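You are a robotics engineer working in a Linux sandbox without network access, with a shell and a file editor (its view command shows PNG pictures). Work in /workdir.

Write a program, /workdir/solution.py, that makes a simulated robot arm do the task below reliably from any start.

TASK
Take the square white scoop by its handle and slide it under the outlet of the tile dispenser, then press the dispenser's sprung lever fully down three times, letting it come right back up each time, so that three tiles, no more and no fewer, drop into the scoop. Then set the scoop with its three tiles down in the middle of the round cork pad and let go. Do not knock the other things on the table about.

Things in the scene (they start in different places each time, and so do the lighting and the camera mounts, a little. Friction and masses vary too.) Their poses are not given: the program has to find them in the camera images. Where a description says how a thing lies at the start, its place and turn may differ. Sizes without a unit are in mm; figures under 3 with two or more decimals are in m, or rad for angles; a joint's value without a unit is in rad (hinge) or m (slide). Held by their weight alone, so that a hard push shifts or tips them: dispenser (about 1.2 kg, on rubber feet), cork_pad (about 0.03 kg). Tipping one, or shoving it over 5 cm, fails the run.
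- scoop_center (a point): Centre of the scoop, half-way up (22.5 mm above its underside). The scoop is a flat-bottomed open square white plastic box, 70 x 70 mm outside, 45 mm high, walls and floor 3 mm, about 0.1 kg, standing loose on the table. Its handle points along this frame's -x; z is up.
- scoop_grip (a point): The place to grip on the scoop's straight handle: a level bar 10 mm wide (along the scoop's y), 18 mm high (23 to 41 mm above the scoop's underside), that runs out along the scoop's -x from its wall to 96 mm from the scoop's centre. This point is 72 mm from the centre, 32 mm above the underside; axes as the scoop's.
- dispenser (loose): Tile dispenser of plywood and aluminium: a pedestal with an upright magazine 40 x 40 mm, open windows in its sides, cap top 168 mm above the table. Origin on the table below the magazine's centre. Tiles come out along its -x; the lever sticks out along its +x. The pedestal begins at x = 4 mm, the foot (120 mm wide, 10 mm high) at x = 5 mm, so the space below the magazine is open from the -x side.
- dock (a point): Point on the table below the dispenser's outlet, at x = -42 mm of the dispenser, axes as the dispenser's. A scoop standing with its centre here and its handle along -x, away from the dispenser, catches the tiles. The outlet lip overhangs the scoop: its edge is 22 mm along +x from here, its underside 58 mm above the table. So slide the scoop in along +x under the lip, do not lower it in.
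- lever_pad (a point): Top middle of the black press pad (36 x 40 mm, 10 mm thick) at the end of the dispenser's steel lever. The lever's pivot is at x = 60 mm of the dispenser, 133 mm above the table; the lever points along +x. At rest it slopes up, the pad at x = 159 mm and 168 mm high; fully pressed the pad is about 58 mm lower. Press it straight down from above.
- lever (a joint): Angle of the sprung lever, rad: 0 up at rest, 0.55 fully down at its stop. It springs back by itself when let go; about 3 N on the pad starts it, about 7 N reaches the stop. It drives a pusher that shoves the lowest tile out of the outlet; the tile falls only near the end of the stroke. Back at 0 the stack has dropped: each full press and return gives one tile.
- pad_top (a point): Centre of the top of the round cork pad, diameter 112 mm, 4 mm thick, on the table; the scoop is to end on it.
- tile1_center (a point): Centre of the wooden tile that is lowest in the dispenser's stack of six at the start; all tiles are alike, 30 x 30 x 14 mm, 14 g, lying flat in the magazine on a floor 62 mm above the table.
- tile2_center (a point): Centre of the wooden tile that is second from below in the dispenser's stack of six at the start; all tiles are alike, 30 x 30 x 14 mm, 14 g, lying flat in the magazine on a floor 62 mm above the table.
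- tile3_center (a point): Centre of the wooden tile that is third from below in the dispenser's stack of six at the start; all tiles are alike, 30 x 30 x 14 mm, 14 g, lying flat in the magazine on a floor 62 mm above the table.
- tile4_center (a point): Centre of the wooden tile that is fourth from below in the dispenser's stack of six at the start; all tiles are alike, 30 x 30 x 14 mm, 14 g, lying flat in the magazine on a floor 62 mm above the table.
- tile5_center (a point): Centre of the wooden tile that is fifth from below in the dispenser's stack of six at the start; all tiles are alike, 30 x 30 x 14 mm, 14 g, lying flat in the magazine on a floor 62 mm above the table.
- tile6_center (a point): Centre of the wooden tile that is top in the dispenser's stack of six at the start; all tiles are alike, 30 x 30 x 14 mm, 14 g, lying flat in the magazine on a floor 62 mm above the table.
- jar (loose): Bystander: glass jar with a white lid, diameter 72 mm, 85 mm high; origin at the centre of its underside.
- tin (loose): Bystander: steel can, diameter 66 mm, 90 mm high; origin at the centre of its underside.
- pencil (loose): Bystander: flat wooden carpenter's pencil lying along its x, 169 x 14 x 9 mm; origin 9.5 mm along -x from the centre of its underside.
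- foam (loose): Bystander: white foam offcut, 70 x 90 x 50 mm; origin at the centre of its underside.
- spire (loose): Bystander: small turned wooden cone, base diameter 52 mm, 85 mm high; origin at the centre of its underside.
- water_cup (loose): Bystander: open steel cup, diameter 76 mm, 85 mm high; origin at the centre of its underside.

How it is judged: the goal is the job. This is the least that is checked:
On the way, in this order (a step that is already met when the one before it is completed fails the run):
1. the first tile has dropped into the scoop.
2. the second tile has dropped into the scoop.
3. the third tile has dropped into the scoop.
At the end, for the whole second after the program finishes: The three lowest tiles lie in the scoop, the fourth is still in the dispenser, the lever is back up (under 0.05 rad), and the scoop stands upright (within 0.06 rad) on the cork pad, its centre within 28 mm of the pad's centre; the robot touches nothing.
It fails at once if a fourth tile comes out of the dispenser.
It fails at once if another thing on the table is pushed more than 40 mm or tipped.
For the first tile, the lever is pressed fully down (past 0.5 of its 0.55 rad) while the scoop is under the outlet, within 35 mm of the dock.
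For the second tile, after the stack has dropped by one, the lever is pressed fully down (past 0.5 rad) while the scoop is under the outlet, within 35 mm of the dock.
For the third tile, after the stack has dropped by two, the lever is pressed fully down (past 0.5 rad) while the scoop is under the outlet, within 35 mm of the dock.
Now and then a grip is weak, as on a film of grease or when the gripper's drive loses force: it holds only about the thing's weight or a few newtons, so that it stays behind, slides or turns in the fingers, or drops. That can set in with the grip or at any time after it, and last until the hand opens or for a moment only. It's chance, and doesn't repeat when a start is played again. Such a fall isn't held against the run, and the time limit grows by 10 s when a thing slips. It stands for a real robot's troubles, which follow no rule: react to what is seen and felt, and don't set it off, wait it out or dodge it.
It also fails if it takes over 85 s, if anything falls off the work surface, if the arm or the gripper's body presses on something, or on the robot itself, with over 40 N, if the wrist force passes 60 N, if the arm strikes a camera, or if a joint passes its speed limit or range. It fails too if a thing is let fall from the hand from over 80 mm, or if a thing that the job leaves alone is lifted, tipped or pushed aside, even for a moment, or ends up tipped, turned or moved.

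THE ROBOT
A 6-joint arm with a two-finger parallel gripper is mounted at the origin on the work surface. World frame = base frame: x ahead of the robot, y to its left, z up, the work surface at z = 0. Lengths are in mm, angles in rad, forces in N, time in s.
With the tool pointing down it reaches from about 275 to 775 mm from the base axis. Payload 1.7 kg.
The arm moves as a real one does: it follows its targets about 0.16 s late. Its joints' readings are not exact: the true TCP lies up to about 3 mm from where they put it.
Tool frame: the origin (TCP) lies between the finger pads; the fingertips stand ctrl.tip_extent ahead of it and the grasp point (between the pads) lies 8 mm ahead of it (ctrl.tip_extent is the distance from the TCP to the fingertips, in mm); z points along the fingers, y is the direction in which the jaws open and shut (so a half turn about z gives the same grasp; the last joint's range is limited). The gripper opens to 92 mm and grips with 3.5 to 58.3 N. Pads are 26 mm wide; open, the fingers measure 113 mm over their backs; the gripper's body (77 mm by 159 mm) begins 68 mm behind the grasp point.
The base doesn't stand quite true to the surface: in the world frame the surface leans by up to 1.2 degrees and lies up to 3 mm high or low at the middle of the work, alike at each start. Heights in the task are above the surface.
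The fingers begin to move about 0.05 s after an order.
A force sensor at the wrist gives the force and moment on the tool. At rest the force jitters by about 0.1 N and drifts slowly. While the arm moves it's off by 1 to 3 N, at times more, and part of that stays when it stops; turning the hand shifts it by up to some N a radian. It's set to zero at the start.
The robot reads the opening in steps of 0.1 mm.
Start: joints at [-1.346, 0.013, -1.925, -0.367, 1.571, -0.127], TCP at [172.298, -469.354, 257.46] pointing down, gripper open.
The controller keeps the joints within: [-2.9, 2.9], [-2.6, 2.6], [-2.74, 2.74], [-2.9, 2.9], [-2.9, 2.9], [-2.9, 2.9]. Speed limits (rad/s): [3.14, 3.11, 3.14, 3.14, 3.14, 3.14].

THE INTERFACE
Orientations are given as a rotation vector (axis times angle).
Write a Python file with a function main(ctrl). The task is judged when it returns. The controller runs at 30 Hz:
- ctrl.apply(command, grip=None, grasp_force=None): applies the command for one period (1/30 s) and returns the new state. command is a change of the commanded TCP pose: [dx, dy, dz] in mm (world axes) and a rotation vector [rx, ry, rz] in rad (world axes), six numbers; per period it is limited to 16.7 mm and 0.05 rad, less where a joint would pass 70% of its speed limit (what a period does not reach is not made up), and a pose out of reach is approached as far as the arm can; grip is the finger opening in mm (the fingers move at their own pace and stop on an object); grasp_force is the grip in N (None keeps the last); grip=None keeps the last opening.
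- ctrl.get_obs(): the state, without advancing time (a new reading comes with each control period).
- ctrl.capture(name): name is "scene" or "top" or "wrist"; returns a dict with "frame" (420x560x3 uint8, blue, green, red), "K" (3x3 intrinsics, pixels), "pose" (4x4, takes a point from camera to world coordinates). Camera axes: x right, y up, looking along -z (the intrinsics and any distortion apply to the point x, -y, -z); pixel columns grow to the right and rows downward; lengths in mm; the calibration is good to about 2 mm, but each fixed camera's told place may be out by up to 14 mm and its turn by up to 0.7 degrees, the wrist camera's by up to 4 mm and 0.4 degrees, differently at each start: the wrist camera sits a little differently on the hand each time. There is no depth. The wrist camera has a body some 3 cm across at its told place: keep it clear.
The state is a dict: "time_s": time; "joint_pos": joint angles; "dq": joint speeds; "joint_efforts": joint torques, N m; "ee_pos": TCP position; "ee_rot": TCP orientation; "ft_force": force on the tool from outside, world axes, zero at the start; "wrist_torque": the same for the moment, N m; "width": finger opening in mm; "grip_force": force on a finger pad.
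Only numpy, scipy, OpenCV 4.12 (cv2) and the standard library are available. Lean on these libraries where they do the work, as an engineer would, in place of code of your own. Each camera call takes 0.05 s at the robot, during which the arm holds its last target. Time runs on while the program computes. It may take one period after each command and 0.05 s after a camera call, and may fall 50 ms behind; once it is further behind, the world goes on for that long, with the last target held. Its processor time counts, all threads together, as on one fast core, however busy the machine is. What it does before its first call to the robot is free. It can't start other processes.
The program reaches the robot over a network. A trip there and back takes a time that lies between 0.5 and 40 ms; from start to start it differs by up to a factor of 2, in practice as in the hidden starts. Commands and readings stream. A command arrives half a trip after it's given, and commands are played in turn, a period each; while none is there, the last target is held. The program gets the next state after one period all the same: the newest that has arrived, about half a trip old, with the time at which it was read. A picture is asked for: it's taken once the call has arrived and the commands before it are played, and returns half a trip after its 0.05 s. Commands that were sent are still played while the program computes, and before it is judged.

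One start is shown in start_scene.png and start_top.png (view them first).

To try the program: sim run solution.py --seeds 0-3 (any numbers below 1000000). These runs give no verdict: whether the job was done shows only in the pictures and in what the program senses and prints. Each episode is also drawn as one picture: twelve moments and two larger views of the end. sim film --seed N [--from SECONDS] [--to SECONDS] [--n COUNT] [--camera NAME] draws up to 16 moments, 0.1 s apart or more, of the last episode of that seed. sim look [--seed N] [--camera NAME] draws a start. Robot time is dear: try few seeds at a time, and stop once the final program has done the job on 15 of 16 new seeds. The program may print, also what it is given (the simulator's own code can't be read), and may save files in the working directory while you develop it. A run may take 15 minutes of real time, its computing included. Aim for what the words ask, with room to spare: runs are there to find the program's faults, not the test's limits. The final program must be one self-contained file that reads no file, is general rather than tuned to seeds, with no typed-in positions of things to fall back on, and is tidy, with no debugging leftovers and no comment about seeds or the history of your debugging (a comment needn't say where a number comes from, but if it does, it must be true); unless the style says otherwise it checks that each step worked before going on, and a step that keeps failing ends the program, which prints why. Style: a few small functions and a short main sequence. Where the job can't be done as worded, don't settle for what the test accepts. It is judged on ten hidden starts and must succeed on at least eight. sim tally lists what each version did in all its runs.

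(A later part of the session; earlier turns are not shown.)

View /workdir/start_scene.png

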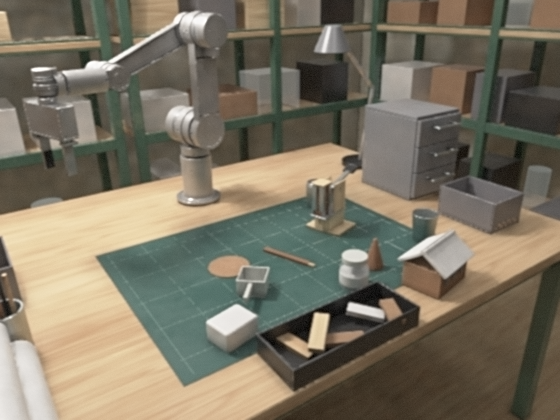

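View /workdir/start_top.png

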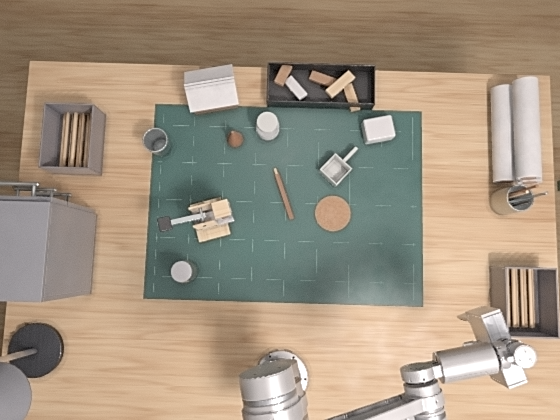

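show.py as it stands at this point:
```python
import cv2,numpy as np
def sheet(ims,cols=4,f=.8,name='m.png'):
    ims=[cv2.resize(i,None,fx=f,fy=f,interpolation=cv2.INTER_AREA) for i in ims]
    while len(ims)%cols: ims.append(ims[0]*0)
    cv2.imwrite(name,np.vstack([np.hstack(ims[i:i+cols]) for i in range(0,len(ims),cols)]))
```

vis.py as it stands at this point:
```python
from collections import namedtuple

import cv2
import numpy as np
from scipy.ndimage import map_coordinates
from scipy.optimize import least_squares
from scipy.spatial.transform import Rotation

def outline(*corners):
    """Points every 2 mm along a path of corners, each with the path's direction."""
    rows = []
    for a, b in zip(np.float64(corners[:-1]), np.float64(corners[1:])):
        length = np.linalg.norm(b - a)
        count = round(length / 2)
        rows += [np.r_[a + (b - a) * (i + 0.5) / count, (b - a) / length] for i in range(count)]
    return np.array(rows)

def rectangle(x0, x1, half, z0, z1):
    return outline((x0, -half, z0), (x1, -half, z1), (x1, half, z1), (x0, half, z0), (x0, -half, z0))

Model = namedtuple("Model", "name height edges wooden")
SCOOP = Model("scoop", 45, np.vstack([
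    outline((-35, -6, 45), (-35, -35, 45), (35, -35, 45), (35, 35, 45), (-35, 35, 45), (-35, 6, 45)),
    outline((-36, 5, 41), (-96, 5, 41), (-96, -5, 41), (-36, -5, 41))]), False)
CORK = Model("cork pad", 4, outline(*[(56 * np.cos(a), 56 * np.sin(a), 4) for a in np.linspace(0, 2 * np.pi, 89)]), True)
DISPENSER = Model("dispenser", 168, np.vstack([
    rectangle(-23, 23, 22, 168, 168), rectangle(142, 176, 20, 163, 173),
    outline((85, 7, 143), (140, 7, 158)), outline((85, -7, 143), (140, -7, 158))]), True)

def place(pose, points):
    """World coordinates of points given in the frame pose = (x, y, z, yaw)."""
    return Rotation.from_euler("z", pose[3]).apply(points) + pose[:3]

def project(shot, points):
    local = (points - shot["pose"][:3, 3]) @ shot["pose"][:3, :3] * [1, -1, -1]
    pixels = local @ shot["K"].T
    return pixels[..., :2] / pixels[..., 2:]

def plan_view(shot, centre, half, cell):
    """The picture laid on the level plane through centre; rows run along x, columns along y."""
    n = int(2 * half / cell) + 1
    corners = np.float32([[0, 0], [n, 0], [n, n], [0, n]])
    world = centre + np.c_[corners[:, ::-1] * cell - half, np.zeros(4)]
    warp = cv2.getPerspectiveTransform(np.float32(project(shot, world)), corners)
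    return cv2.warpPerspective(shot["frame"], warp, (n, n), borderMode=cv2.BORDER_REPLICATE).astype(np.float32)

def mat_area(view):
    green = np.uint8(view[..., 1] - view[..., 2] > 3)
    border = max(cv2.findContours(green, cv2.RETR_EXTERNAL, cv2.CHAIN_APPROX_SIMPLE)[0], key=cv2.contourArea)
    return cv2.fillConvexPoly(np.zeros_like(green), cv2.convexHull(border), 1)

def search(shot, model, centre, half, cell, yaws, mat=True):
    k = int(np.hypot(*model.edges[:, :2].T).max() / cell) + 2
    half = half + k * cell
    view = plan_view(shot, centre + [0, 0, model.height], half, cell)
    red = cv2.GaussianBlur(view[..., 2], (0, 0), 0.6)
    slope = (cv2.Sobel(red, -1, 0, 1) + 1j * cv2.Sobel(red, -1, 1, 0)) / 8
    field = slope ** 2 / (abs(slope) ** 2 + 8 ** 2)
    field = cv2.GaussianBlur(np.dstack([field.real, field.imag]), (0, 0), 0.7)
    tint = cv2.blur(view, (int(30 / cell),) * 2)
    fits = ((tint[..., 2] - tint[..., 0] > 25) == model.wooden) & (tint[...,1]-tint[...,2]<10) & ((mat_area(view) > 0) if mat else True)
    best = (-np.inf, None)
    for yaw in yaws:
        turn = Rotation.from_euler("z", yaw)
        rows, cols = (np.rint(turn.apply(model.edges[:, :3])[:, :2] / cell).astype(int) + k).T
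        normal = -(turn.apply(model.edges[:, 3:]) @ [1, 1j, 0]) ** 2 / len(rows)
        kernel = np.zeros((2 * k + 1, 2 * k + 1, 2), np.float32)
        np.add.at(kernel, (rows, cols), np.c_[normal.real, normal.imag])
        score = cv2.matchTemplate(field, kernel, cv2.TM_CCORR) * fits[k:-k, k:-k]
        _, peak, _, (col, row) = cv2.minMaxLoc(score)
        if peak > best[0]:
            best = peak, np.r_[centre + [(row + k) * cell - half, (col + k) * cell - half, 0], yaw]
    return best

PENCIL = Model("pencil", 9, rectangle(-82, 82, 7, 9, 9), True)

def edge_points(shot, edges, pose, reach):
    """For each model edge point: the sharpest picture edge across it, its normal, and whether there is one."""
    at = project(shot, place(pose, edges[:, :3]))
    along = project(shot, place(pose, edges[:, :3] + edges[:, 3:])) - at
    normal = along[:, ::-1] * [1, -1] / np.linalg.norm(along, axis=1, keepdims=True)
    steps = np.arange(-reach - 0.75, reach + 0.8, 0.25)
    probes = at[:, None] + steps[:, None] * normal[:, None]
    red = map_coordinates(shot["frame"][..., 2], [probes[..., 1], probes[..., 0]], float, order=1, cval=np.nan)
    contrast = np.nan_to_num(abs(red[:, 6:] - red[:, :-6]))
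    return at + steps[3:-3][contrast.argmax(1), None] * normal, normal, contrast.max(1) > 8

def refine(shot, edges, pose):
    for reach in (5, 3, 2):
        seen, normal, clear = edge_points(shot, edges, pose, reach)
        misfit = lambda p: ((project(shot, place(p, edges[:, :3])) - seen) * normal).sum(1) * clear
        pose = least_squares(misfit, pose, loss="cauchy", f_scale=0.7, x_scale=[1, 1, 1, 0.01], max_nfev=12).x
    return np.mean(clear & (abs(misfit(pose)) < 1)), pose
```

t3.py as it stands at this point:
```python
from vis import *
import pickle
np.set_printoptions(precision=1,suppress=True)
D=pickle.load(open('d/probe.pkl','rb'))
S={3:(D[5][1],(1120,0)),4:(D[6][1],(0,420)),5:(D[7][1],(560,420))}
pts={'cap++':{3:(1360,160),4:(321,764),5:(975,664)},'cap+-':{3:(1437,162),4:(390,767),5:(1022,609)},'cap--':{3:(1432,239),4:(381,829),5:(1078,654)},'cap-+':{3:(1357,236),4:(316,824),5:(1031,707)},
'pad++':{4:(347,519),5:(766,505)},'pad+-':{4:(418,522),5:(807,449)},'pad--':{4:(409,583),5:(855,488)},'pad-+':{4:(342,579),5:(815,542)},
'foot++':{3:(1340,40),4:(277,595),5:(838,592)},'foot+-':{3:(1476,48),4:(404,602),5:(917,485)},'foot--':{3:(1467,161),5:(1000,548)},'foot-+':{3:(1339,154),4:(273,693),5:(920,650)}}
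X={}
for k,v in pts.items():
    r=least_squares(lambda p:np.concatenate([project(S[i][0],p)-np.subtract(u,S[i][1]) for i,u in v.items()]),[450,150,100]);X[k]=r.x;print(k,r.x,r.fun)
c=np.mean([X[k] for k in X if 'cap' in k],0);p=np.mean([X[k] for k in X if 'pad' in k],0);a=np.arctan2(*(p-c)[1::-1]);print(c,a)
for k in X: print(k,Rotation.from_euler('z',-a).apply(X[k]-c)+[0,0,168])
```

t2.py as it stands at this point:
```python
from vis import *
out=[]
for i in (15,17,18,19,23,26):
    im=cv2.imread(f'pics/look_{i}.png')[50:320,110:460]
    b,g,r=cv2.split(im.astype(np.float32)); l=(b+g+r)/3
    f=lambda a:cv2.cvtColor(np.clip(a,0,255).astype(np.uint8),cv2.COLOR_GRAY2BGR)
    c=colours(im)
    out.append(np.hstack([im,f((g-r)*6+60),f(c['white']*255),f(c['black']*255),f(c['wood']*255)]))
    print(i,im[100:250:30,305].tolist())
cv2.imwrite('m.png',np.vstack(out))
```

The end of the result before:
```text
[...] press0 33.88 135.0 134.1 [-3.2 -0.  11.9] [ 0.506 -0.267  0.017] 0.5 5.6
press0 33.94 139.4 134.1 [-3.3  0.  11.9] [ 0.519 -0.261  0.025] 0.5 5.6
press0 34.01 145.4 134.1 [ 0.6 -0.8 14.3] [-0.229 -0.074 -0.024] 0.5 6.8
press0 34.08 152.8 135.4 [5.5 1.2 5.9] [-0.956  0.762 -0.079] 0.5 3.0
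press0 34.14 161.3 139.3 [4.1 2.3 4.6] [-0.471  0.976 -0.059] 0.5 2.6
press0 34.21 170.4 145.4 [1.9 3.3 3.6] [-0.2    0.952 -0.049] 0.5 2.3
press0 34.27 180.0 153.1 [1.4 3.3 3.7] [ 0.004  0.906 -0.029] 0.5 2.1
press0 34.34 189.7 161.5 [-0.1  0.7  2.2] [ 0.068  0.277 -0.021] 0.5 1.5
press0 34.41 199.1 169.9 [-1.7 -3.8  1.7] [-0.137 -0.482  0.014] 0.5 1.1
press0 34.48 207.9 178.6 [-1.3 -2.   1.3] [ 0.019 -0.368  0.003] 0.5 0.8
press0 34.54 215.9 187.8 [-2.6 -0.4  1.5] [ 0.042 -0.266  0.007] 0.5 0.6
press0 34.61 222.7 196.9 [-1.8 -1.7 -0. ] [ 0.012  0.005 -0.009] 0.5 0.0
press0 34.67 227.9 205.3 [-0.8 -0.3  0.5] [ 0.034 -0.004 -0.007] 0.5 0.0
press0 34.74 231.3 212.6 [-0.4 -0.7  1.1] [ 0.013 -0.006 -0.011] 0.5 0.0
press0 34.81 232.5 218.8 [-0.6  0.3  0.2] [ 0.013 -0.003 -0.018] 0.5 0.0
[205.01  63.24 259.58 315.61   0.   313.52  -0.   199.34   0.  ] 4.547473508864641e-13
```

```bash
cd /workdir; cat > solution.py <<'E'
"""Catch three tiles from the dispenser in the scoop and set the scoop on the cork pad.

A thing's pose is (x, y, z, yaw), z being the surface below it. The hand's pose is
(x, y, z, yaw, lean); a positive lean tips the hand back, away from its camera side.
Units: mm, rad, N, N m, s.
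"""
from collections import deque, namedtuple

import cv2
import numpy as np
from scipy import ndimage
from scipy.interpolate import make_interp_spline
from scipy.optimize import differential_evolution, least_squares
from scipy.spatial.transform import Rotation

RATE = 30
WORK_CENTRE, WORK_HALF = np.array([500.0, 0, 0]), 480  # square in front of the robot
REACH = (385, 735)      # comfortable TCP distances from the base axis
WRIST_RANGE = 2.78      # usable turn of the last joint
ARM_OFFSET = 63         # of the TCP from the plane in which the arm bends
TRAVEL_HEIGHT = 230     # TCP height that clears everything
LEAN = 0.15             # keeps the wrist camera away from the magazine
GRIP = (-73, 0, 40)     # TCP in the scoop's frame
OPENING = 30
CARRY_LIFT = 25         # clears the pencil
SLIDE_LIFT = 4          # passes under the lip
DOCK_X, APPROACH_X = -42, -80
PIVOT_X, PIVOT_Z, LEVER_RADIUS = 60, 133, 105
LEVER_UP, LEVER_DOWN = 171, 113  # fingertip heights on the sloping press pad
TILES = 3


class Failure(Exception):
    """A step that cannot be completed."""


class Slip(Exception):
    """The scoop has moved in the fingers."""


# ---------------------------------------------------------------- geometry

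def place(pose, points):
    """World coordinates of points given in a thing's frame."""
    return Rotation.from_euler("z", pose[3]).apply(points) + pose[:3]


def shifted(pose, x=0, z=0):
    return np.r_[place(pose, [x, 0, z]), pose[3:]]


def wrap(angle):
    return (angle + np.pi) % (2 * np.pi) - np.pi


def base_angle(points):
    """Angle of the first joint with the TCP at these points."""
    x, y = points[..., 0], points[..., 1]
    return np.arctan2(y, x) - ARM_OFFSET / np.hypot(x, y)


def hand_at(pose, point, lean=LEAN, turn=0):
    """Hand pose at a point of a thing's frame, its yaw taken within the wrist's range."""
    position = place(pose, point)
    middle = base_angle(position)
    return np.r_[position, middle + wrap(pose[3] + turn - middle), lean]


def outline(*corners):
    """Points every 2 mm along a line of corners, each followed by the line's direction."""
    rows = []
    for a, b in zip(np.float64(corners[:-1]), np.float64(corners[1:])):
        length = np.linalg.norm(b - a)
        count = round(length / 2)
        rows += [np.r_[a + (b - a) * (i + 0.5) / count, (b - a) / length] for i in range(count)]
    return np.array(rows)


def rectangle(x0, x1, half, z0, z1):
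    return outline((x0, -half, z0), (x1, -half, z1), (x1, half, z1), (x0, half, z0), (x0, -half, z0))


Model = namedtuple("Model", "name height wooden edges")
RIM = outline((-35, -6, 45), (-35, -35, 45), (35, -35, 45), (35, 35, 45), (-35, 35, 45), (-35, 6, 45))
HANDLE = outline((-36, 5, 41), (-96, 5, 41), (-96, -5, 41), (-36, -5, 41))
BACK_CORNERS = np.vstack([outline((-35, 20 * s, 0), (-35, 35 * s, 0), (-35, 35 * s, 40)) for s in (-1, 1)])
PRESS_PAD = rectangle(142, 176, 20, 163, 173)
LEVER = np.vstack([outline((85, y, 143), (140, y, 158)) for y in (-7, 7)])
SCOOP = Model("scoop", 45, False, np.vstack([RIM, HANDLE]))
DISPENSER = Model("dispenser", 168, True, np.vstack([rectangle(-23, 23, 22, 168, 168), PRESS_PAD, LEVER]))
CORK = Model("cork pad", 4, True,
             outline(*[(56 * np.cos(a), 56 * np.sin(a), 4) for a in np.linspace(0, 2 * np.pi, 89)]))
PENCIL = Model("pencil", 9, True, rectangle(-84, 84, 7, 9, 9))


# ------------------------------------------------------------------ vision

def project(shot, points):
    local = (points - shot["pose"][:3, 3]) @ shot["pose"][:3, :3] * [1, -1, -1]
    pixels = local @ shot["K"].T
    return pixels[..., :2] / pixels[..., 2:]


def plan_view(shot, centre, half, cell, yaw=0):
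    """The picture laid on the level plane through centre; rows run along x, columns along y."""
    n = int(2 * half / cell) + 1
    corners = np.float32([[0, 0], [n, 0], [n, n], [0, n]])
    world = place(np.r_[centre, yaw], np.c_[corners[:, ::-1] * cell - half, np.zeros(4)])
    warp = cv2.getPerspectiveTransform(np.float32(project(shot, world)), corners)
    return np.float32(cv2.warpPerspective(shot["frame"], warp, (n, n), borderMode=cv2.BORDER_REPLICATE))


def mat_area(view):
    """Mask of the green mat, with whatever stands on it."""
    green = np.uint8(view[..., 1] - view[..., 2] > 3)
    border = max(cv2.findContours(green, cv2.RETR_EXTERNAL, cv2.CHAIN_APPROX_SIMPLE)[0], key=cv2.contourArea)
    return cv2.fillConvexPoly(np.zeros_like(green), cv2.convexHull(border), 1) > 0


def search(shot, model, centre, half, cell, yaws, on_mat=False):
    """The pose within half of centre at which the model's edges best match the picture's."""
    k = int(np.hypot(*model.edges[:, :2].T).max() / cell) + 2
    view = plan_view(shot, centre + [0, 0, model.height], half + k * cell, cell)
    red = cv2.GaussianBlur(view[..., 2], (0, 0), 0.6)
    slope = (cv2.Sobel(red, -1, 0, 1) + 1j * cv2.Sobel(red, -1, 1, 0)) / 64
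    field = slope ** 2 / (abs(slope) ** 2 + 1)  # squared, so that an edge's sign does not count
    field = cv2.GaussianBlur(np.dstack([field.real, field.imag]), (0, 0), 0.7)
    allowed = np.ones_like(red, bool)
    if on_mat:
        allowed = mat_area(view) & ((cv2.blur(view[..., 2] - view[..., 0], (3, 3)) > 22) == model.wooden)
    best, pose = -np.inf, None
    for yaw in yaws:
        turn = Rotation.from_euler("z", yaw)
        rows, cols = np.rint(turn.apply(model.edges[:, :3])[:, :2].T / cell).astype(int) + k
        across = -(turn.apply(model.edges[:, 3:]) @ [1, 1j, 0]) ** 2
        kernel = np.zeros((2 * k + 1, 2 * k + 1, 2), np.float32)
        np.add.at(kernel, (rows, cols), np.c_[across.real, across.imag])
        score = cv2.matchTemplate(field, kernel, cv2.TM_CCORR) * allowed[k:-k, k:-k]
        _, peak, _, (col, row) = cv2.minMaxLoc(score)
        if peak > best:
            best, pose = peak, np.r_[centre + [row * cell - half, col * cell - half, 0], yaw]
    return pose


def edge_points(shot, edges, pose, reach):
    """For each model point: the sharpest picture edge within reach pixels, its normal, and if it is distinct."""
    at = project(shot, place(pose, edges[:, :3]))
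    along = project(shot, place(pose, edges[:, :3] + edges[:, 3:])) - at
    normal = along[:, ::-1] * [1, -1] / np.linalg.norm(along, axis=1, keepdims=True)
    steps = np.arange(-reach - 0.75, reach + 0.8, 0.25)
    cols, rows = np.moveaxis(at[:, None] + steps[:, None] * normal[:, None], -1, 0)
    red = ndimage.map_coordinates(shot["frame"][..., 2], [rows, cols], float, order=1, cval=np.nan)
    contrast = np.nan_to_num(abs(red[:, 6:] - red[:, :-6]))
    return at + steps[3:-3][contrast.argmax(1), None] * normal, normal, contrast.max(1) > 8


def refine(shot, edges, pose):
    """Fit a pose to the picture's edges; also returns the share of the model that matches."""
    def misfit(trial):
        return ((project(shot, place(trial, edges[:, :3])) - seen) * normal).sum(1) * distinct

    for reach in (5, 3, 2):
        seen, normal, distinct = edge_points(shot, edges, pose, reach)
        pose = least_squares(misfit, pose, loss="cauchy", f_scale=0.7, x_scale=[1, 1, 1, 0.01], max_nfev=12).x
    return pose, np.mean(distinct & (abs(misfit(pose)) < 1))


def spot(top, model, yaws):
    """Rough pose of a thing in the top picture."""
    return search(top, model, WORK_CENTRE, WORK_HALF, 3, yaws, on_mat=True)


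def locate(arm, model, guess, viewpoint, turn=0.12):
    """Exact pose of a thing, from a wrist picture taken at viewpoint(guess)."""
    for aside in (0, 15, -15):
        arm.travel(viewpoint(np.r_[place(guess, [0, aside, 0]), guess[3]]))
        shot = arm.look()
        rough = search(shot, model, guess[:3], 60, 1.5, guess[3] + np.arange(-turn, turn + 0.01, 0.03))
        pose, match = refine(shot, model.edges, rough)
        if match > 0.5 and abs(pose[2] - guess[2]) < 25:
            return pose
    raise Failure(f"cannot make out the {model.name}")


# --------------------------------------------------------------------- arm

def orientation(hand):
    return Rotation.from_euler("ZYX", [hand[3], -hand[4], np.pi])


class Arm:
    """Smooth, guarded motion on top of the controller's incremental commands."""

    def __init__(self, ctrl):
        self.ctrl = ctrl
        self.states = deque([ctrl.get_obs()], maxlen=8)
        self.target = self.pose()

    def pose(self):
        state = self.states[-1]
        yaw, pitch, _ = Rotation.from_rotvec(state["ee_rot"]).as_euler("ZYX")
        return hand_at(np.r_[state["ee_pos"], yaw], [0, 0, 0], -pitch)

    def read(self, key, count=1):
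        return np.mean([state[key] for state in list(self.states)[-count:]], axis=0)

    def moment(self, count=4):
        """Moment about the axis along which the jaws shut."""
        return orientation(self.target).inv().apply(self.read("wrist_torque", count))[1]

    def step(self, target, **gripper):
        turn = (orientation(target) * orientation(self.target).inv()).as_rotvec()
        self.states.append(self.ctrl.apply(np.r_[target[:3] - self.target[:3], turn], **gripper))
        self.target = target

    def wait(self, seconds, **gripper):
        for _ in range(max(1, round(seconds * RATE))):
            self.step(self.target, **gripper)

    def move(self, *waypoints, speed=320, spin=1.35, ramp=0.3, until=lambda: False):
        """Pass through the waypoints with rounded corners; True if until() ended the move early."""
        path = np.array([self.target, *waypoints])
        legs = np.diff(path, axis=0)
        times = np.maximum(np.linalg.norm(legs[:, :3], axis=1) / speed, np.linalg.norm(legs[:, 3:], axis=1) / spin)
        ticks = np.r_[0, np.cumsum(times * RATE + 1e-6)]
        half = round(ramp * RATE / 2)
        even = make_interp_spline(ticks, path, k=1)(np.arange(-half, ticks[-1] + half + 1).clip(0, ticks[-1]))
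        start = self.read("ft_force", 3)
        for target in ndimage.uniform_filter1d(even, 2 * half + 1, axis=0, mode="nearest")[1:]:
            self.step(target)
            if until():
                return True
            if np.linalg.norm(self.read("ft_force", 2)) > np.linalg.norm(start) + 22:
                self.step(self.pose())
                raise Failure("the hand ran into something")
        return False

    def travel(self, goal):
        """Take the empty hand to goal over everything on the table and let it come to rest."""
        for _ in range(3):
            near = np.linalg.norm(goal[:2] - self.target[:2]) < 50 and abs(goal[3] - self.target[3]) < 0.5
            height = max(goal[2], self.target[2], 0 if near else TRAVEL_HEIGHT)
            climb = max(self.target[2], min(height, TRAVEL_HEIGHT))
            self.move(np.r_[self.target[:2], climb, self.target[3:]], np.r_[goal[:2], height, goal[3:]], goal)
            self.wait(0.3)
            error = self.pose() - goal
            if np.linalg.norm(error[:3]) < 6 and np.linalg.norm(error[3:]) < 0.02:
                return
            self.wait(0.3)
            self.target = self.pose()  # the controller drops whatever a period could not reach
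        raise Failure(f"cannot reach {goal.round(2)}")

    def look(self):
        self.wait(0.1)
        return self.ctrl.capture("wrist")


# ---------------------------------------------------------------- planning

class Planner:
    """Low paths for the scoop: around tall things and, where there is room, around flat ones."""

    CELL = 3
    BOWL = np.array([(x, y, 0, 17) for x in (-23, 0, 23) for y in (-23, 0, 23)])  # discs: centre, radius
    HAND = np.array([(-50, 0, 0, 12), (-73, 0, 0, 30), (-90, 0, 0, 12)])

    def __init__(self, top, scoop, cork, pencil, offset):
        """The poses are as the top picture shows them; offset takes them to their true places."""
        centre = WORK_CENTRE + [0, 0, 25]
        self.corner = centre[:2] - WORK_HALF + offset
        view = plan_view(top, centre, WORK_HALF, self.CELL)

        def cover(pose, edges, grow):
            points = place(pose, np.vstack([edges[:, :3], edges[:, :3] * [1, 1, 0]]))
            mask = np.zeros(top["frame"].shape[:2], np.uint8)
            cv2.fillConvexPoly(mask, cv2.convexHull(np.int32(project(top, points).round())), 255)
            return self.distances(plan_view({**top, "frame": mask}, centre, WORK_HALF, self.CELL) > 127) <= grow

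        blue, green, red = cv2.split(view)
        usual = np.float32(cv2.medianBlur(np.uint8(np.dstack([blue, (green - red).clip(0), red])), 61))
        on_mat = (green - red < 0.4 * usual[..., 1]) | (red > usual[..., 2] + 45)
        things = ndimage.binary_opening(np.where(mat_area(view), on_mat, red - blue < 20), np.ones((5, 5)))
        passable = (cover(scoop, RIM, 9) | cover(scoop, HANDLE, 9)
                    | cover(cork, CORK.edges, 12) | cover(pencil, PENCIL.edges, 9))
        self.tall = self.distances(ndimage.binary_opening(things & ~passable, np.ones((5, 5))))
        self.pencil = self.distances(cover(pencil, PENCIL.edges, 0))
        self.cork = self.distances(cover(cork, CORK.edges, 0))

    def distances(self, mask):
        return (ndimage.distance_transform_edt(~mask) - ndimage.distance_transform_edt(mask)) * self.CELL

    def clearance(self, distances, paths, discs):
        """Gap between the discs and the mapped things at each pose (x, y, z, yaw) of the paths."""
        spots = paths[..., :1] + 1j * paths[..., 1:2] + np.exp(1j * paths[..., 3:]) * (discs[:, 0] + 1j * discs[:, 1])
        cells = (spots - complex(*self.corner)) / self.CELL
        return ndimage.map_coordinates(distances, [cells.real, cells.imag], order=0, mode="nearest") - discs[:, 3]

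    def cost(self, paths, turn):
        def crowding(distances, discs, margin):
            return ((1 - self.clearance(distances, paths, discs) / margin).clip(0) ** 2).max(-1)

        grips = paths[..., :2] + GRIP[0] * np.stack([np.cos(paths[..., 3]), np.sin(paths[..., 3])], -1)
        radius = np.linalg.norm(grips, axis=-1)
        trouble = (60 * crowding(self.tall, np.vstack([self.BOWL, self.HAND]), 30)
                   + 6 * crowding(self.pencil, self.BOWL, 25).clip(0, 1)
                   + 1.5 * crowding(self.cork, self.BOWL, 10).clip(0, 1)
                   + abs(radius - radius.clip(*REACH))
                   + 500 * (abs(paths[..., 3] + turn - base_angle(grips)) - WRIST_RANGE).clip(0))
        lengths = np.linalg.norm(np.diff(paths, axis=-2) * [1, 1, 0, 100], axis=-1)
        return (lengths * (1 + np.maximum(trouble[..., 1:], trouble[..., :-1]))).sum(-1) + 30 * trouble[..., -1]

    def path(self, start, goal, turn, any_yaw):
        """Scoop poses from start to goal, the hand's yaw being the scoop's plus turn."""
        def paths(bends):
            bends = bends.reshape(10, -1).T
            knots = np.tile(np.linspace(start, goal, 5), (len(bends), 1, 1))
            knots[:, 1:4, [0, 1, 3]] += bends[:, :9].reshape(-1, 3, 3) * [280, 220, 2]
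            knots[..., 3] += 2.5 * any_yaw * bends[:, 9:] * np.linspace(0, 1, 5)
            return make_interp_spline(range(5), knots, k=1, axis=1)(np.linspace(0, 4, 41))

        best = differential_evolution(lambda bends: self.cost(paths(bends), turn), [(-1, 1)] * 10, x0=np.zeros(10),
                                      popsize=10, maxiter=70, polish=False, vectorized=True, updating="deferred", rng=0)
        path = paths(best.x)[0]
        gaps = self.clearance(self.tall, path, np.vstack([self.BOWL, self.HAND])).min(-1)
        if gaps.min() < min(gaps[0], gaps[-1], 8) - 6:
            raise Failure("there is no free path for the scoop")
        return path


# ------------------------------------------------------------------- scoop

def needs_half_turn(scoop):
    """Whether the wrist's range forbids gripping with the camera above the bowl."""
    hand = hand_at(scoop, GRIP)
    return abs(hand[3] - base_angle(hand)) > WRIST_RANGE


def above_scoop(scoop):
    if needs_half_turn(scoop):
        return hand_at(scoop, [28, 0, 140], turn=np.pi)
    return hand_at(scoop, [GRIP[0], 0, 130])


class Grasp:
    """The scoop in the hand: moves it by its own pose and watches that it stays put in the fingers."""

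    def __init__(self, arm, scoop):
        reverse = needs_half_turn(scoop)
        hand = hand_at(scoop, GRIP, -LEAN if reverse else LEAN, np.pi * reverse)
        self.arm, self.scoop, self.turn, self.lean = arm, scoop, hand[3] - scoop[3], hand[4]
        self.edges = BACK_CORNERS if reverse else RIM
        arm.travel(shifted(hand, z=75))
        arm.move(hand, speed=140)
        arm.wait(0.25)
        arm.wait(0.45, grip=0, grasp_force=45)
        self.shot = arm.ctrl.capture("wrist")
        self.seen, _, self.distinct = edge_points(self.shot, self.edges, scoop, 16)
        self.checked = arm.read("time_s"), arm.moment()

    def check(self):
        """Raise Slip unless the scoop's edges are where the wrist camera saw them on gripping."""
        if not 7 < self.arm.read("width") < 13:
            raise Slip
        shot = {**self.shot, "frame": self.arm.ctrl.capture("wrist")["frame"]}
        seen, _, _ = edge_points(shot, self.edges, self.scoop, 16)
        steady = self.distinct & (np.linalg.norm(seen - self.seen, axis=1) < 2.5)
        if steady.sum() < 0.5 * self.distinct.sum():
            raise Slip
        self.checked = self.arm.read("time_s"), self.arm.moment()

    def watch(self):
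        """Check the scoop whenever its load on the wrist changes, and at intervals."""
        time, moment = self.checked
        if abs(self.arm.moment() - moment) > 0.03 or self.arm.read("time_s") > time + 0.8:
            self.check()

    def carry(self, *poses, speed):
        hands = [np.r_[place(pose, GRIP), pose[3] + self.turn, self.lean] for pose in poses]
        self.arm.move(*hands, speed=speed, spin=1.2, until=self.watch)

    def touch_down(self, pose):
        """Lower the scoop at pose until the wrist feels the surface; returns the pose at that height."""
        arm = self.arm
        arm.wait(0.3)
        self.check()
        force, moment = arm.read("ft_force", 4)[2], arm.moment()
        if not arm.move(shifted(arm.target, z=-20), speed=10, ramp=0,
                        until=lambda: arm.read("ft_force")[2] > force + 2.5 or abs(arm.moment(1) - moment) > 0.08):
            raise Failure("the scoop did not meet the surface")
        arm.step(shifted(arm.target, z=1.5))
        return np.r_[pose[:2], arm.target[2] - GRIP[2], pose[3]]

    def ease_down(self):
        """After a slip, lower the handle with a light grip, so that the scoop settles flat."""
        arm = self.arm
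        arm.wait(0.3)
        if arm.read("width") > 7:
            force = arm.read("ft_force", 4)[2]
            arm.wait(0, grasp_force=8)
            arm.move(np.r_[arm.target[:2], self.scoop[2] + GRIP[2], arm.target[3:]], speed=25, ramp=0,
                     until=lambda: arm.read("ft_force")[2] > force + 4)

    def release(self):
        """Let go; returns where the scoop should now be."""
        self.arm.wait(0.1)
        self.arm.wait(0.4, grip=OPENING)
        return shifted(self.arm.target[:4] - [0, 0, 0, self.turn], -GRIP[0], -GRIP[2])


def near_outlet(scoop, dispenser):
    x, y, _ = Rotation.from_euler("z", -dispenser[3]).apply(scoop[:3] - dispenser[:3])
    return APPROACH_X < x < 0 and abs(y) < 30 and abs(wrap(scoop[3] - dispenser[3])) < 0.4


def transfer(grasp, planner, dispenser, goal):
    """Take the gripped scoop to goal, sliding level wherever it is under the lip."""
    start, stroke = grasp.scoop, DOCK_X - APPROACH_X
    docking = near_outlet(goal, dispenser)
    if near_outlet(start, dispenser):
        depth = np.linalg.norm(start[:2] - shifted(dispenser, APPROACH_X)[:2])
        grasp.carry(shifted(start, z=SLIDE_LIFT), shifted(start, -depth, SLIDE_LIFT), speed=45)
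        start = shifted(start, -depth)
    end = np.r_[goal[:3], hand_at(goal, GRIP, turn=grasp.turn)[3] - grasp.turn]
    path = planner.path(start, shifted(end, -stroke * docking), grasp.turn, any_yaw=not docking)
    grasp.carry(shifted(start, z=CARRY_LIFT), speed=70)
    grasp.arm.wait(0.2)
    grasp.check()
    grasp.carry(*path + [0, 0, CARRY_LIFT, 0], speed=150)
    grasp.carry(shifted(path[-1], z=7), speed=60)
    down = grasp.touch_down(path[-1])
    if docking:
        grasp.carry(shifted(down, z=SLIDE_LIFT), shifted(down, stroke, SLIDE_LIFT), speed=45)
        grasp.touch_down(end)


def bring_scoop(arm, planner, dispenser, scoop, goal, tolerance):
    """Move the scoop to goal, gripping it anew after a slip; returns its pose as seen there."""
    for _ in range(5):
        grasp = Grasp(arm, scoop)
        try:
            grasp.check()
            transfer(grasp, planner, dispenser, goal)
        except Slip:
            print("The scoop slipped in the fingers.")
            grasp.ease_down()
        guess = grasp.release()
        scoop = locate(arm, SCOOP, np.r_[guess[:2], scoop[2], guess[3]], above_scoop, turn=0.6)
        aligned = abs(wrap(scoop[3] - goal[3])) < 0.12 or not near_outlet(goal, dispenser)
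        if aligned and np.linalg.norm(scoop[:2] - goal[:2]) < tolerance:
            return scoop
    raise Failure("the scoop did not get to its place in five tries")


# --------------------------------------------------------------- dispenser

def on_lever(arm, dispenser, height):
    """Hand pointing down with its fingertips at this height on the arc of the press pad."""
    rise = min(height, LEVER_UP) - 3 - PIVOT_Z
    x = PIVOT_X + np.sqrt(LEVER_RADIUS ** 2 - rise ** 2)
    return hand_at(dispenser, [x, 0, height + arm.ctrl.tip_extent], lean=0)


def press_lever(arm, dispenser):
    """One stroke: down until the stop is felt, then up until the lever is seen at rest."""
    def arc(top, bottom):
        return [on_lever(arm, dispenser, height) for height in np.linspace(top, bottom, 8)]

    arm.wait(0, grip=0)
    arm.travel(on_lever(arm, dispenser, LEVER_UP + 20))
    free = arm.read("ft_force", 4)[2]
    arm.move(*arc(LEVER_UP, LEVER_DOWN + 7), speed=70, until=lambda: arm.read("ft_force", 2)[2] > free + 11)
    arm.wait(0.1)
    stopped = arm.move(on_lever(arm, dispenser, LEVER_DOWN - 10), speed=8, ramp=0,
                       until=lambda: arm.read("ft_force")[2] > free + 9.5)
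    lowest = arm.target[2] - arm.ctrl.tip_extent - dispenser[2]
    arm.step(on_lever(arm, dispenser, lowest + 1))
    arm.move(*arc(lowest + 2, LEVER_UP), speed=90)
    arm.travel(on_lever(arm, dispenser, LEVER_UP + 45))
    pad, match = refine(arm.look(), PRESS_PAD, dispenser)
    if not stopped:
        raise Failure("the lever's stop was not felt")
    if match < 0.3 or abs(pad[2] - dispenser[2]) > 15:
        raise Failure("the lever did not come back up")


def bowl_picture(arm, scoop):
    """The part of the docked scoop's inside that is clear of the lip, from above, 1 mm per pixel."""
    arm.wait(0, grip=OPENING)
    arm.travel(hand_at(scoop, [-40, 0, TRAVEL_HEIGHT], lean=0.25))
    shot = arm.look()
    pose, _ = refine(shot, SCOOP.edges, scoop)
    return cv2.GaussianBlur(plan_view(shot, place(pose, [0, 0, 30]), 30, 1, pose[3])[:48], (0, 0), 1)


def dispense_tile(arm, dispenser, scoop, before):
    """Press the lever until a new tile shows in the scoop; returns the new picture of its inside."""
    for _ in range(2):
        press_lever(arm, dispenser)
        after = bowl_picture(arm, scoop)
        new_wood = (abs(after - before).max(2) > 18) & (after[..., 2] > 1.25 * after[..., 0])
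        if new_wood.sum() > 60:
            return after
        print("No tile came out.")
    raise Failure("the dispenser gives no tile")


# -------------------------------------------------------------------- task

def survey(arm):
    """Find the things roughly from the top, then exactly with the wrist camera."""
    top = arm.ctrl.capture("top")
    rough_scoop = spot(top, SCOOP, np.arange(-np.pi, np.pi, 0.07))
    rough_dispenser = spot(top, DISPENSER, np.arange(-np.pi, np.pi, 0.04))
    rough_cork = spot(top, CORK, [0])
    pencil = spot(top, PENCIL, np.arange(0, np.pi, 0.05))
    cork = locate(arm, CORK, rough_cork, lambda pose: hand_at(pose, [-50, 0, TRAVEL_HEIGHT]), turn=0)
    dispenser = locate(arm, DISPENSER, rough_dispenser, lambda pose: hand_at(pose, [55, 0, 290]))
    arm.wait(0, grip=OPENING)
    scoop = locate(arm, SCOOP, rough_scoop + (cork - rough_cork) * [1, 1, 1, 0], above_scoop, turn=0.18)
    offset = np.mean([scoop - rough_scoop, cork - rough_cork, dispenser - rough_dispenser], axis=0)[:2]
    return scoop, dispenser, cork, Planner(top, rough_scoop, rough_cork, pencil, offset)


def main(ctrl):
    cv2.setNumThreads(1)
    arm = Arm(ctrl)
    try:
        scoop, dispenser, cork, planner = survey(arm)
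        scoop = bring_scoop(arm, planner, dispenser, scoop, shifted(dispenser, DOCK_X), tolerance=7)
        inside = bowl_picture(arm, scoop)
        for _ in range(TILES):
            inside = dispense_tile(arm, dispenser, scoop, inside)
        scoop = locate(arm, SCOOP, scoop, above_scoop)
        bring_scoop(arm, planner, dispenser, scoop, np.r_[place(cork, [0, 0, CORK.height]), scoop[3]], tolerance=12)
        print("Done: the scoop stands on the cork pad with three tiles.")
    except Failure as reason:
        print(f"Stopped: {reason}.")
E
cat > t5.py <<'E'
from solution import *
import pickle,time,sys
from show import sheet
cv2.setNumThreads(1)
np.set_printoptions(precision=2,suppress=True)
s=pickle.load(open('d/probe.pkl','rb'))[0][1]
out=[]
def draw(P,paths,top):
    im=np.uint8(plan_view(top,WORK_CENTRE+[0,0,25],WORK_HALF,1.5)); m=cv2.resize(np.uint8(P.tall<0),im.shape[:2])>0; im[m]=im[m]*.6+[0,0,100]
    for path,c in zip(paths,[(255,255,0),(0,255,255),(255,0,255),(0,255,0)]):
        for p in path[::4]:
            q=(place(p,[[-96,0,0],[-35,0,0],[-35,35,0],[35,35,0],[35,-35,0],[-35,-35,0],[-35,0,0]])[:,:2]-P.corner)/1.5
            cv2.polylines(im,[np.int32(q[:,::-1])],False,c,1,cv2.LINE_AA)
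    return im[::-1,::-1][80:520,120:640].copy()
if __name__=='__main__':
  for i in list(range(1,9))+list(range(11,27)):
    s['frame']=cv2.imread(f'pics/look_{i}.png'); t=time.process_time()
    sc=spot(s,SCOOP,np.arange(-np.pi,np.pi,.07));dp=spot(s,DISPENSER,np.arange(-np.pi,np.pi,.04));ck=spot(s,CORK,[0]);pe=spot(s,PENCIL,np.arange(0,np.pi,.05))
    t1=time.process_time();P=Planner(s,sc,ck,pe,np.zeros(2));t2=time.process_time()
    e=Rotation.from_euler('z',-dp[3]).apply(place(pe,PENCIL.edges[:,:3])-dp[:3]); e=e[abs(e[:,1])<40]
    rev=needs_half_turn(sc); turn=hand_at(sc,GRIP,turn=np.pi*rev)[3]-sc[3]; g=shifted(dp,APPROACH_X); g2=g.copy(); g[3]=hand_at(g,GRIP,turn=turn)[3]-turn
    ps=[]
    for a in ((sc,g,turn,False),(g2,np.r_[ck[:3],g2[3]],0,True)):
        try: ps.append(P.path(*a))
        except Failure as f: print(f)
    print(i,rev,'pencil',e[:,0].max().round() if len(e) else None,np.diff([t,t1,t2,time.process_time()]),[(int(P.cost(p,tt)),*[int(x) for g in [P.clearance(P.tall,p,np.vstack([P.BOWL,P.HAND])).min(-1)] for x in (g[0],g.min(),g[-1])],int(P.clearance(P.pencil,p,P.BOWL).min())) for p,tt in zip(ps,(turn,0))])
    out.append(draw(P,ps,s))
  sheet(out[:12],4,.9);sheet(out[12:],4,.9,'m2.png')
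E
python3 t5.py
```

View /workdir/m.png

View /workdir/m2.png

```text
1 False pencil None [3.4  0.06 0.68] [(2269, 92, 20, 20, 12), (1580, 20, 20, 125, -26)]
2 False pencil -96.0 [3.39 0.06 0.46] [(1382, 150, 22, 22, -29), (1143, 22, 22, 67, -29)]
3 False pencil -162.0 [3.36 0.05 0.52] [(1373, 67, 20, 20, -27), (598, 20, 20, 252, 21)]
4 False pencil -241.0 [3.17 0.05 0.62] [(1079, 249, 14, 14, 22), (616, 14, 14, 52, 23)]
5 False pencil -280.0 [3.18 0.05 0.61] [(534, 264, 22, 22, 22), (657, 22, 22, 145, 22)]
6 False pencil -123.0 [3.15 0.05 0.49] [(1750, 46, 16, 16, -14), (1218, 16, 16, 182, -14)]
7 False pencil -205.0 [3.33 0.05 0.56] [(2581, 4, 4, 22, -29), (1288, 22, 22, 42, -29)]
8 False pencil -152.0 [3.31 0.05 0.56] [(664, 216, 19, 19, 21), (1222, 19, 19, 64, -29)]
11 False pencil -183.0 [3.21 0.05 0.63] [(1890, 115, 10, 10, 21), (624, 10, 10, 200, 20)]
12 True pencil None [3.18 0.05 0.6 ] [(2987, 4, 4, 7, -29), (1038, 7, 7, 142, 23)]
13 False pencil -121.0 [3.19 0.05 0.64] [(2654, 0, 0, 23, -29), (717, 23, 23, 91, 4)]
14 False pencil -148.0 [3.12 0.05 0.6 ] [(1619, 227, 12, 12, 10), (1420, 12, 12, 123, -26)]
15 True pencil -319.0 [3.19 0.05 0.61] [(674, 211, 25, 25, 22), (637, 25, 25, 39, 22)]
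16 False pencil -412.0 [3.19 0.05 0.56] [(1604, 58, 22, 22, -29), (737, 22, 22, 215, 25)]
17 True pencil None [3.17 0.05 0.54] [(4126, 233, -2, -2, 22), (1369, -2, -2, 52, 19)]
18 False pencil None [3.12 0.05 0.53] [(626, 117, 25, 25, 23), (551, 25, 25, 267, 27)]
19 False pencil -268.0 [3.13 0.05 0.52] [(1240, 252, 15, 15, 25), (1361, 15, 15, 52, -27)]
20 False pencil -214.0 [2.88 0.05 0.59] [(2163, 3, 3, 10, 19), (867, 10, 10, 163, 20)]
21 False pencil -278.0 [3.02 0.05 0.62] [(724, 22, 22, 22, 20), (815, 22, 22, 190, 19)]
22 False pencil -252.0 [3.06 0.05 0.62] [(589, 120, 22, 22, 22), (746, 22, 22, 195, 23)]
23 True pencil None [2.98 0.05 0.48] [(6189, 97, -11, -11, 19), (2472, -11, -11, 281, 30)]
24 False pencil None [2.98 0.05 0.6 ] [(769, 58, 23, 23, 15), (556, 23, 23, 257, 22)]
25 True pencil -223.0 [2.98 0.05 0.59] [(2203, 51, 5, 5, 20), (867, 5, 5, 215, 24)]
26 False pencil -366.0 [3.   0.05 0.46] [(997, 38, 25, 25, -14), (691, 25, 25, 209, 27)]
```

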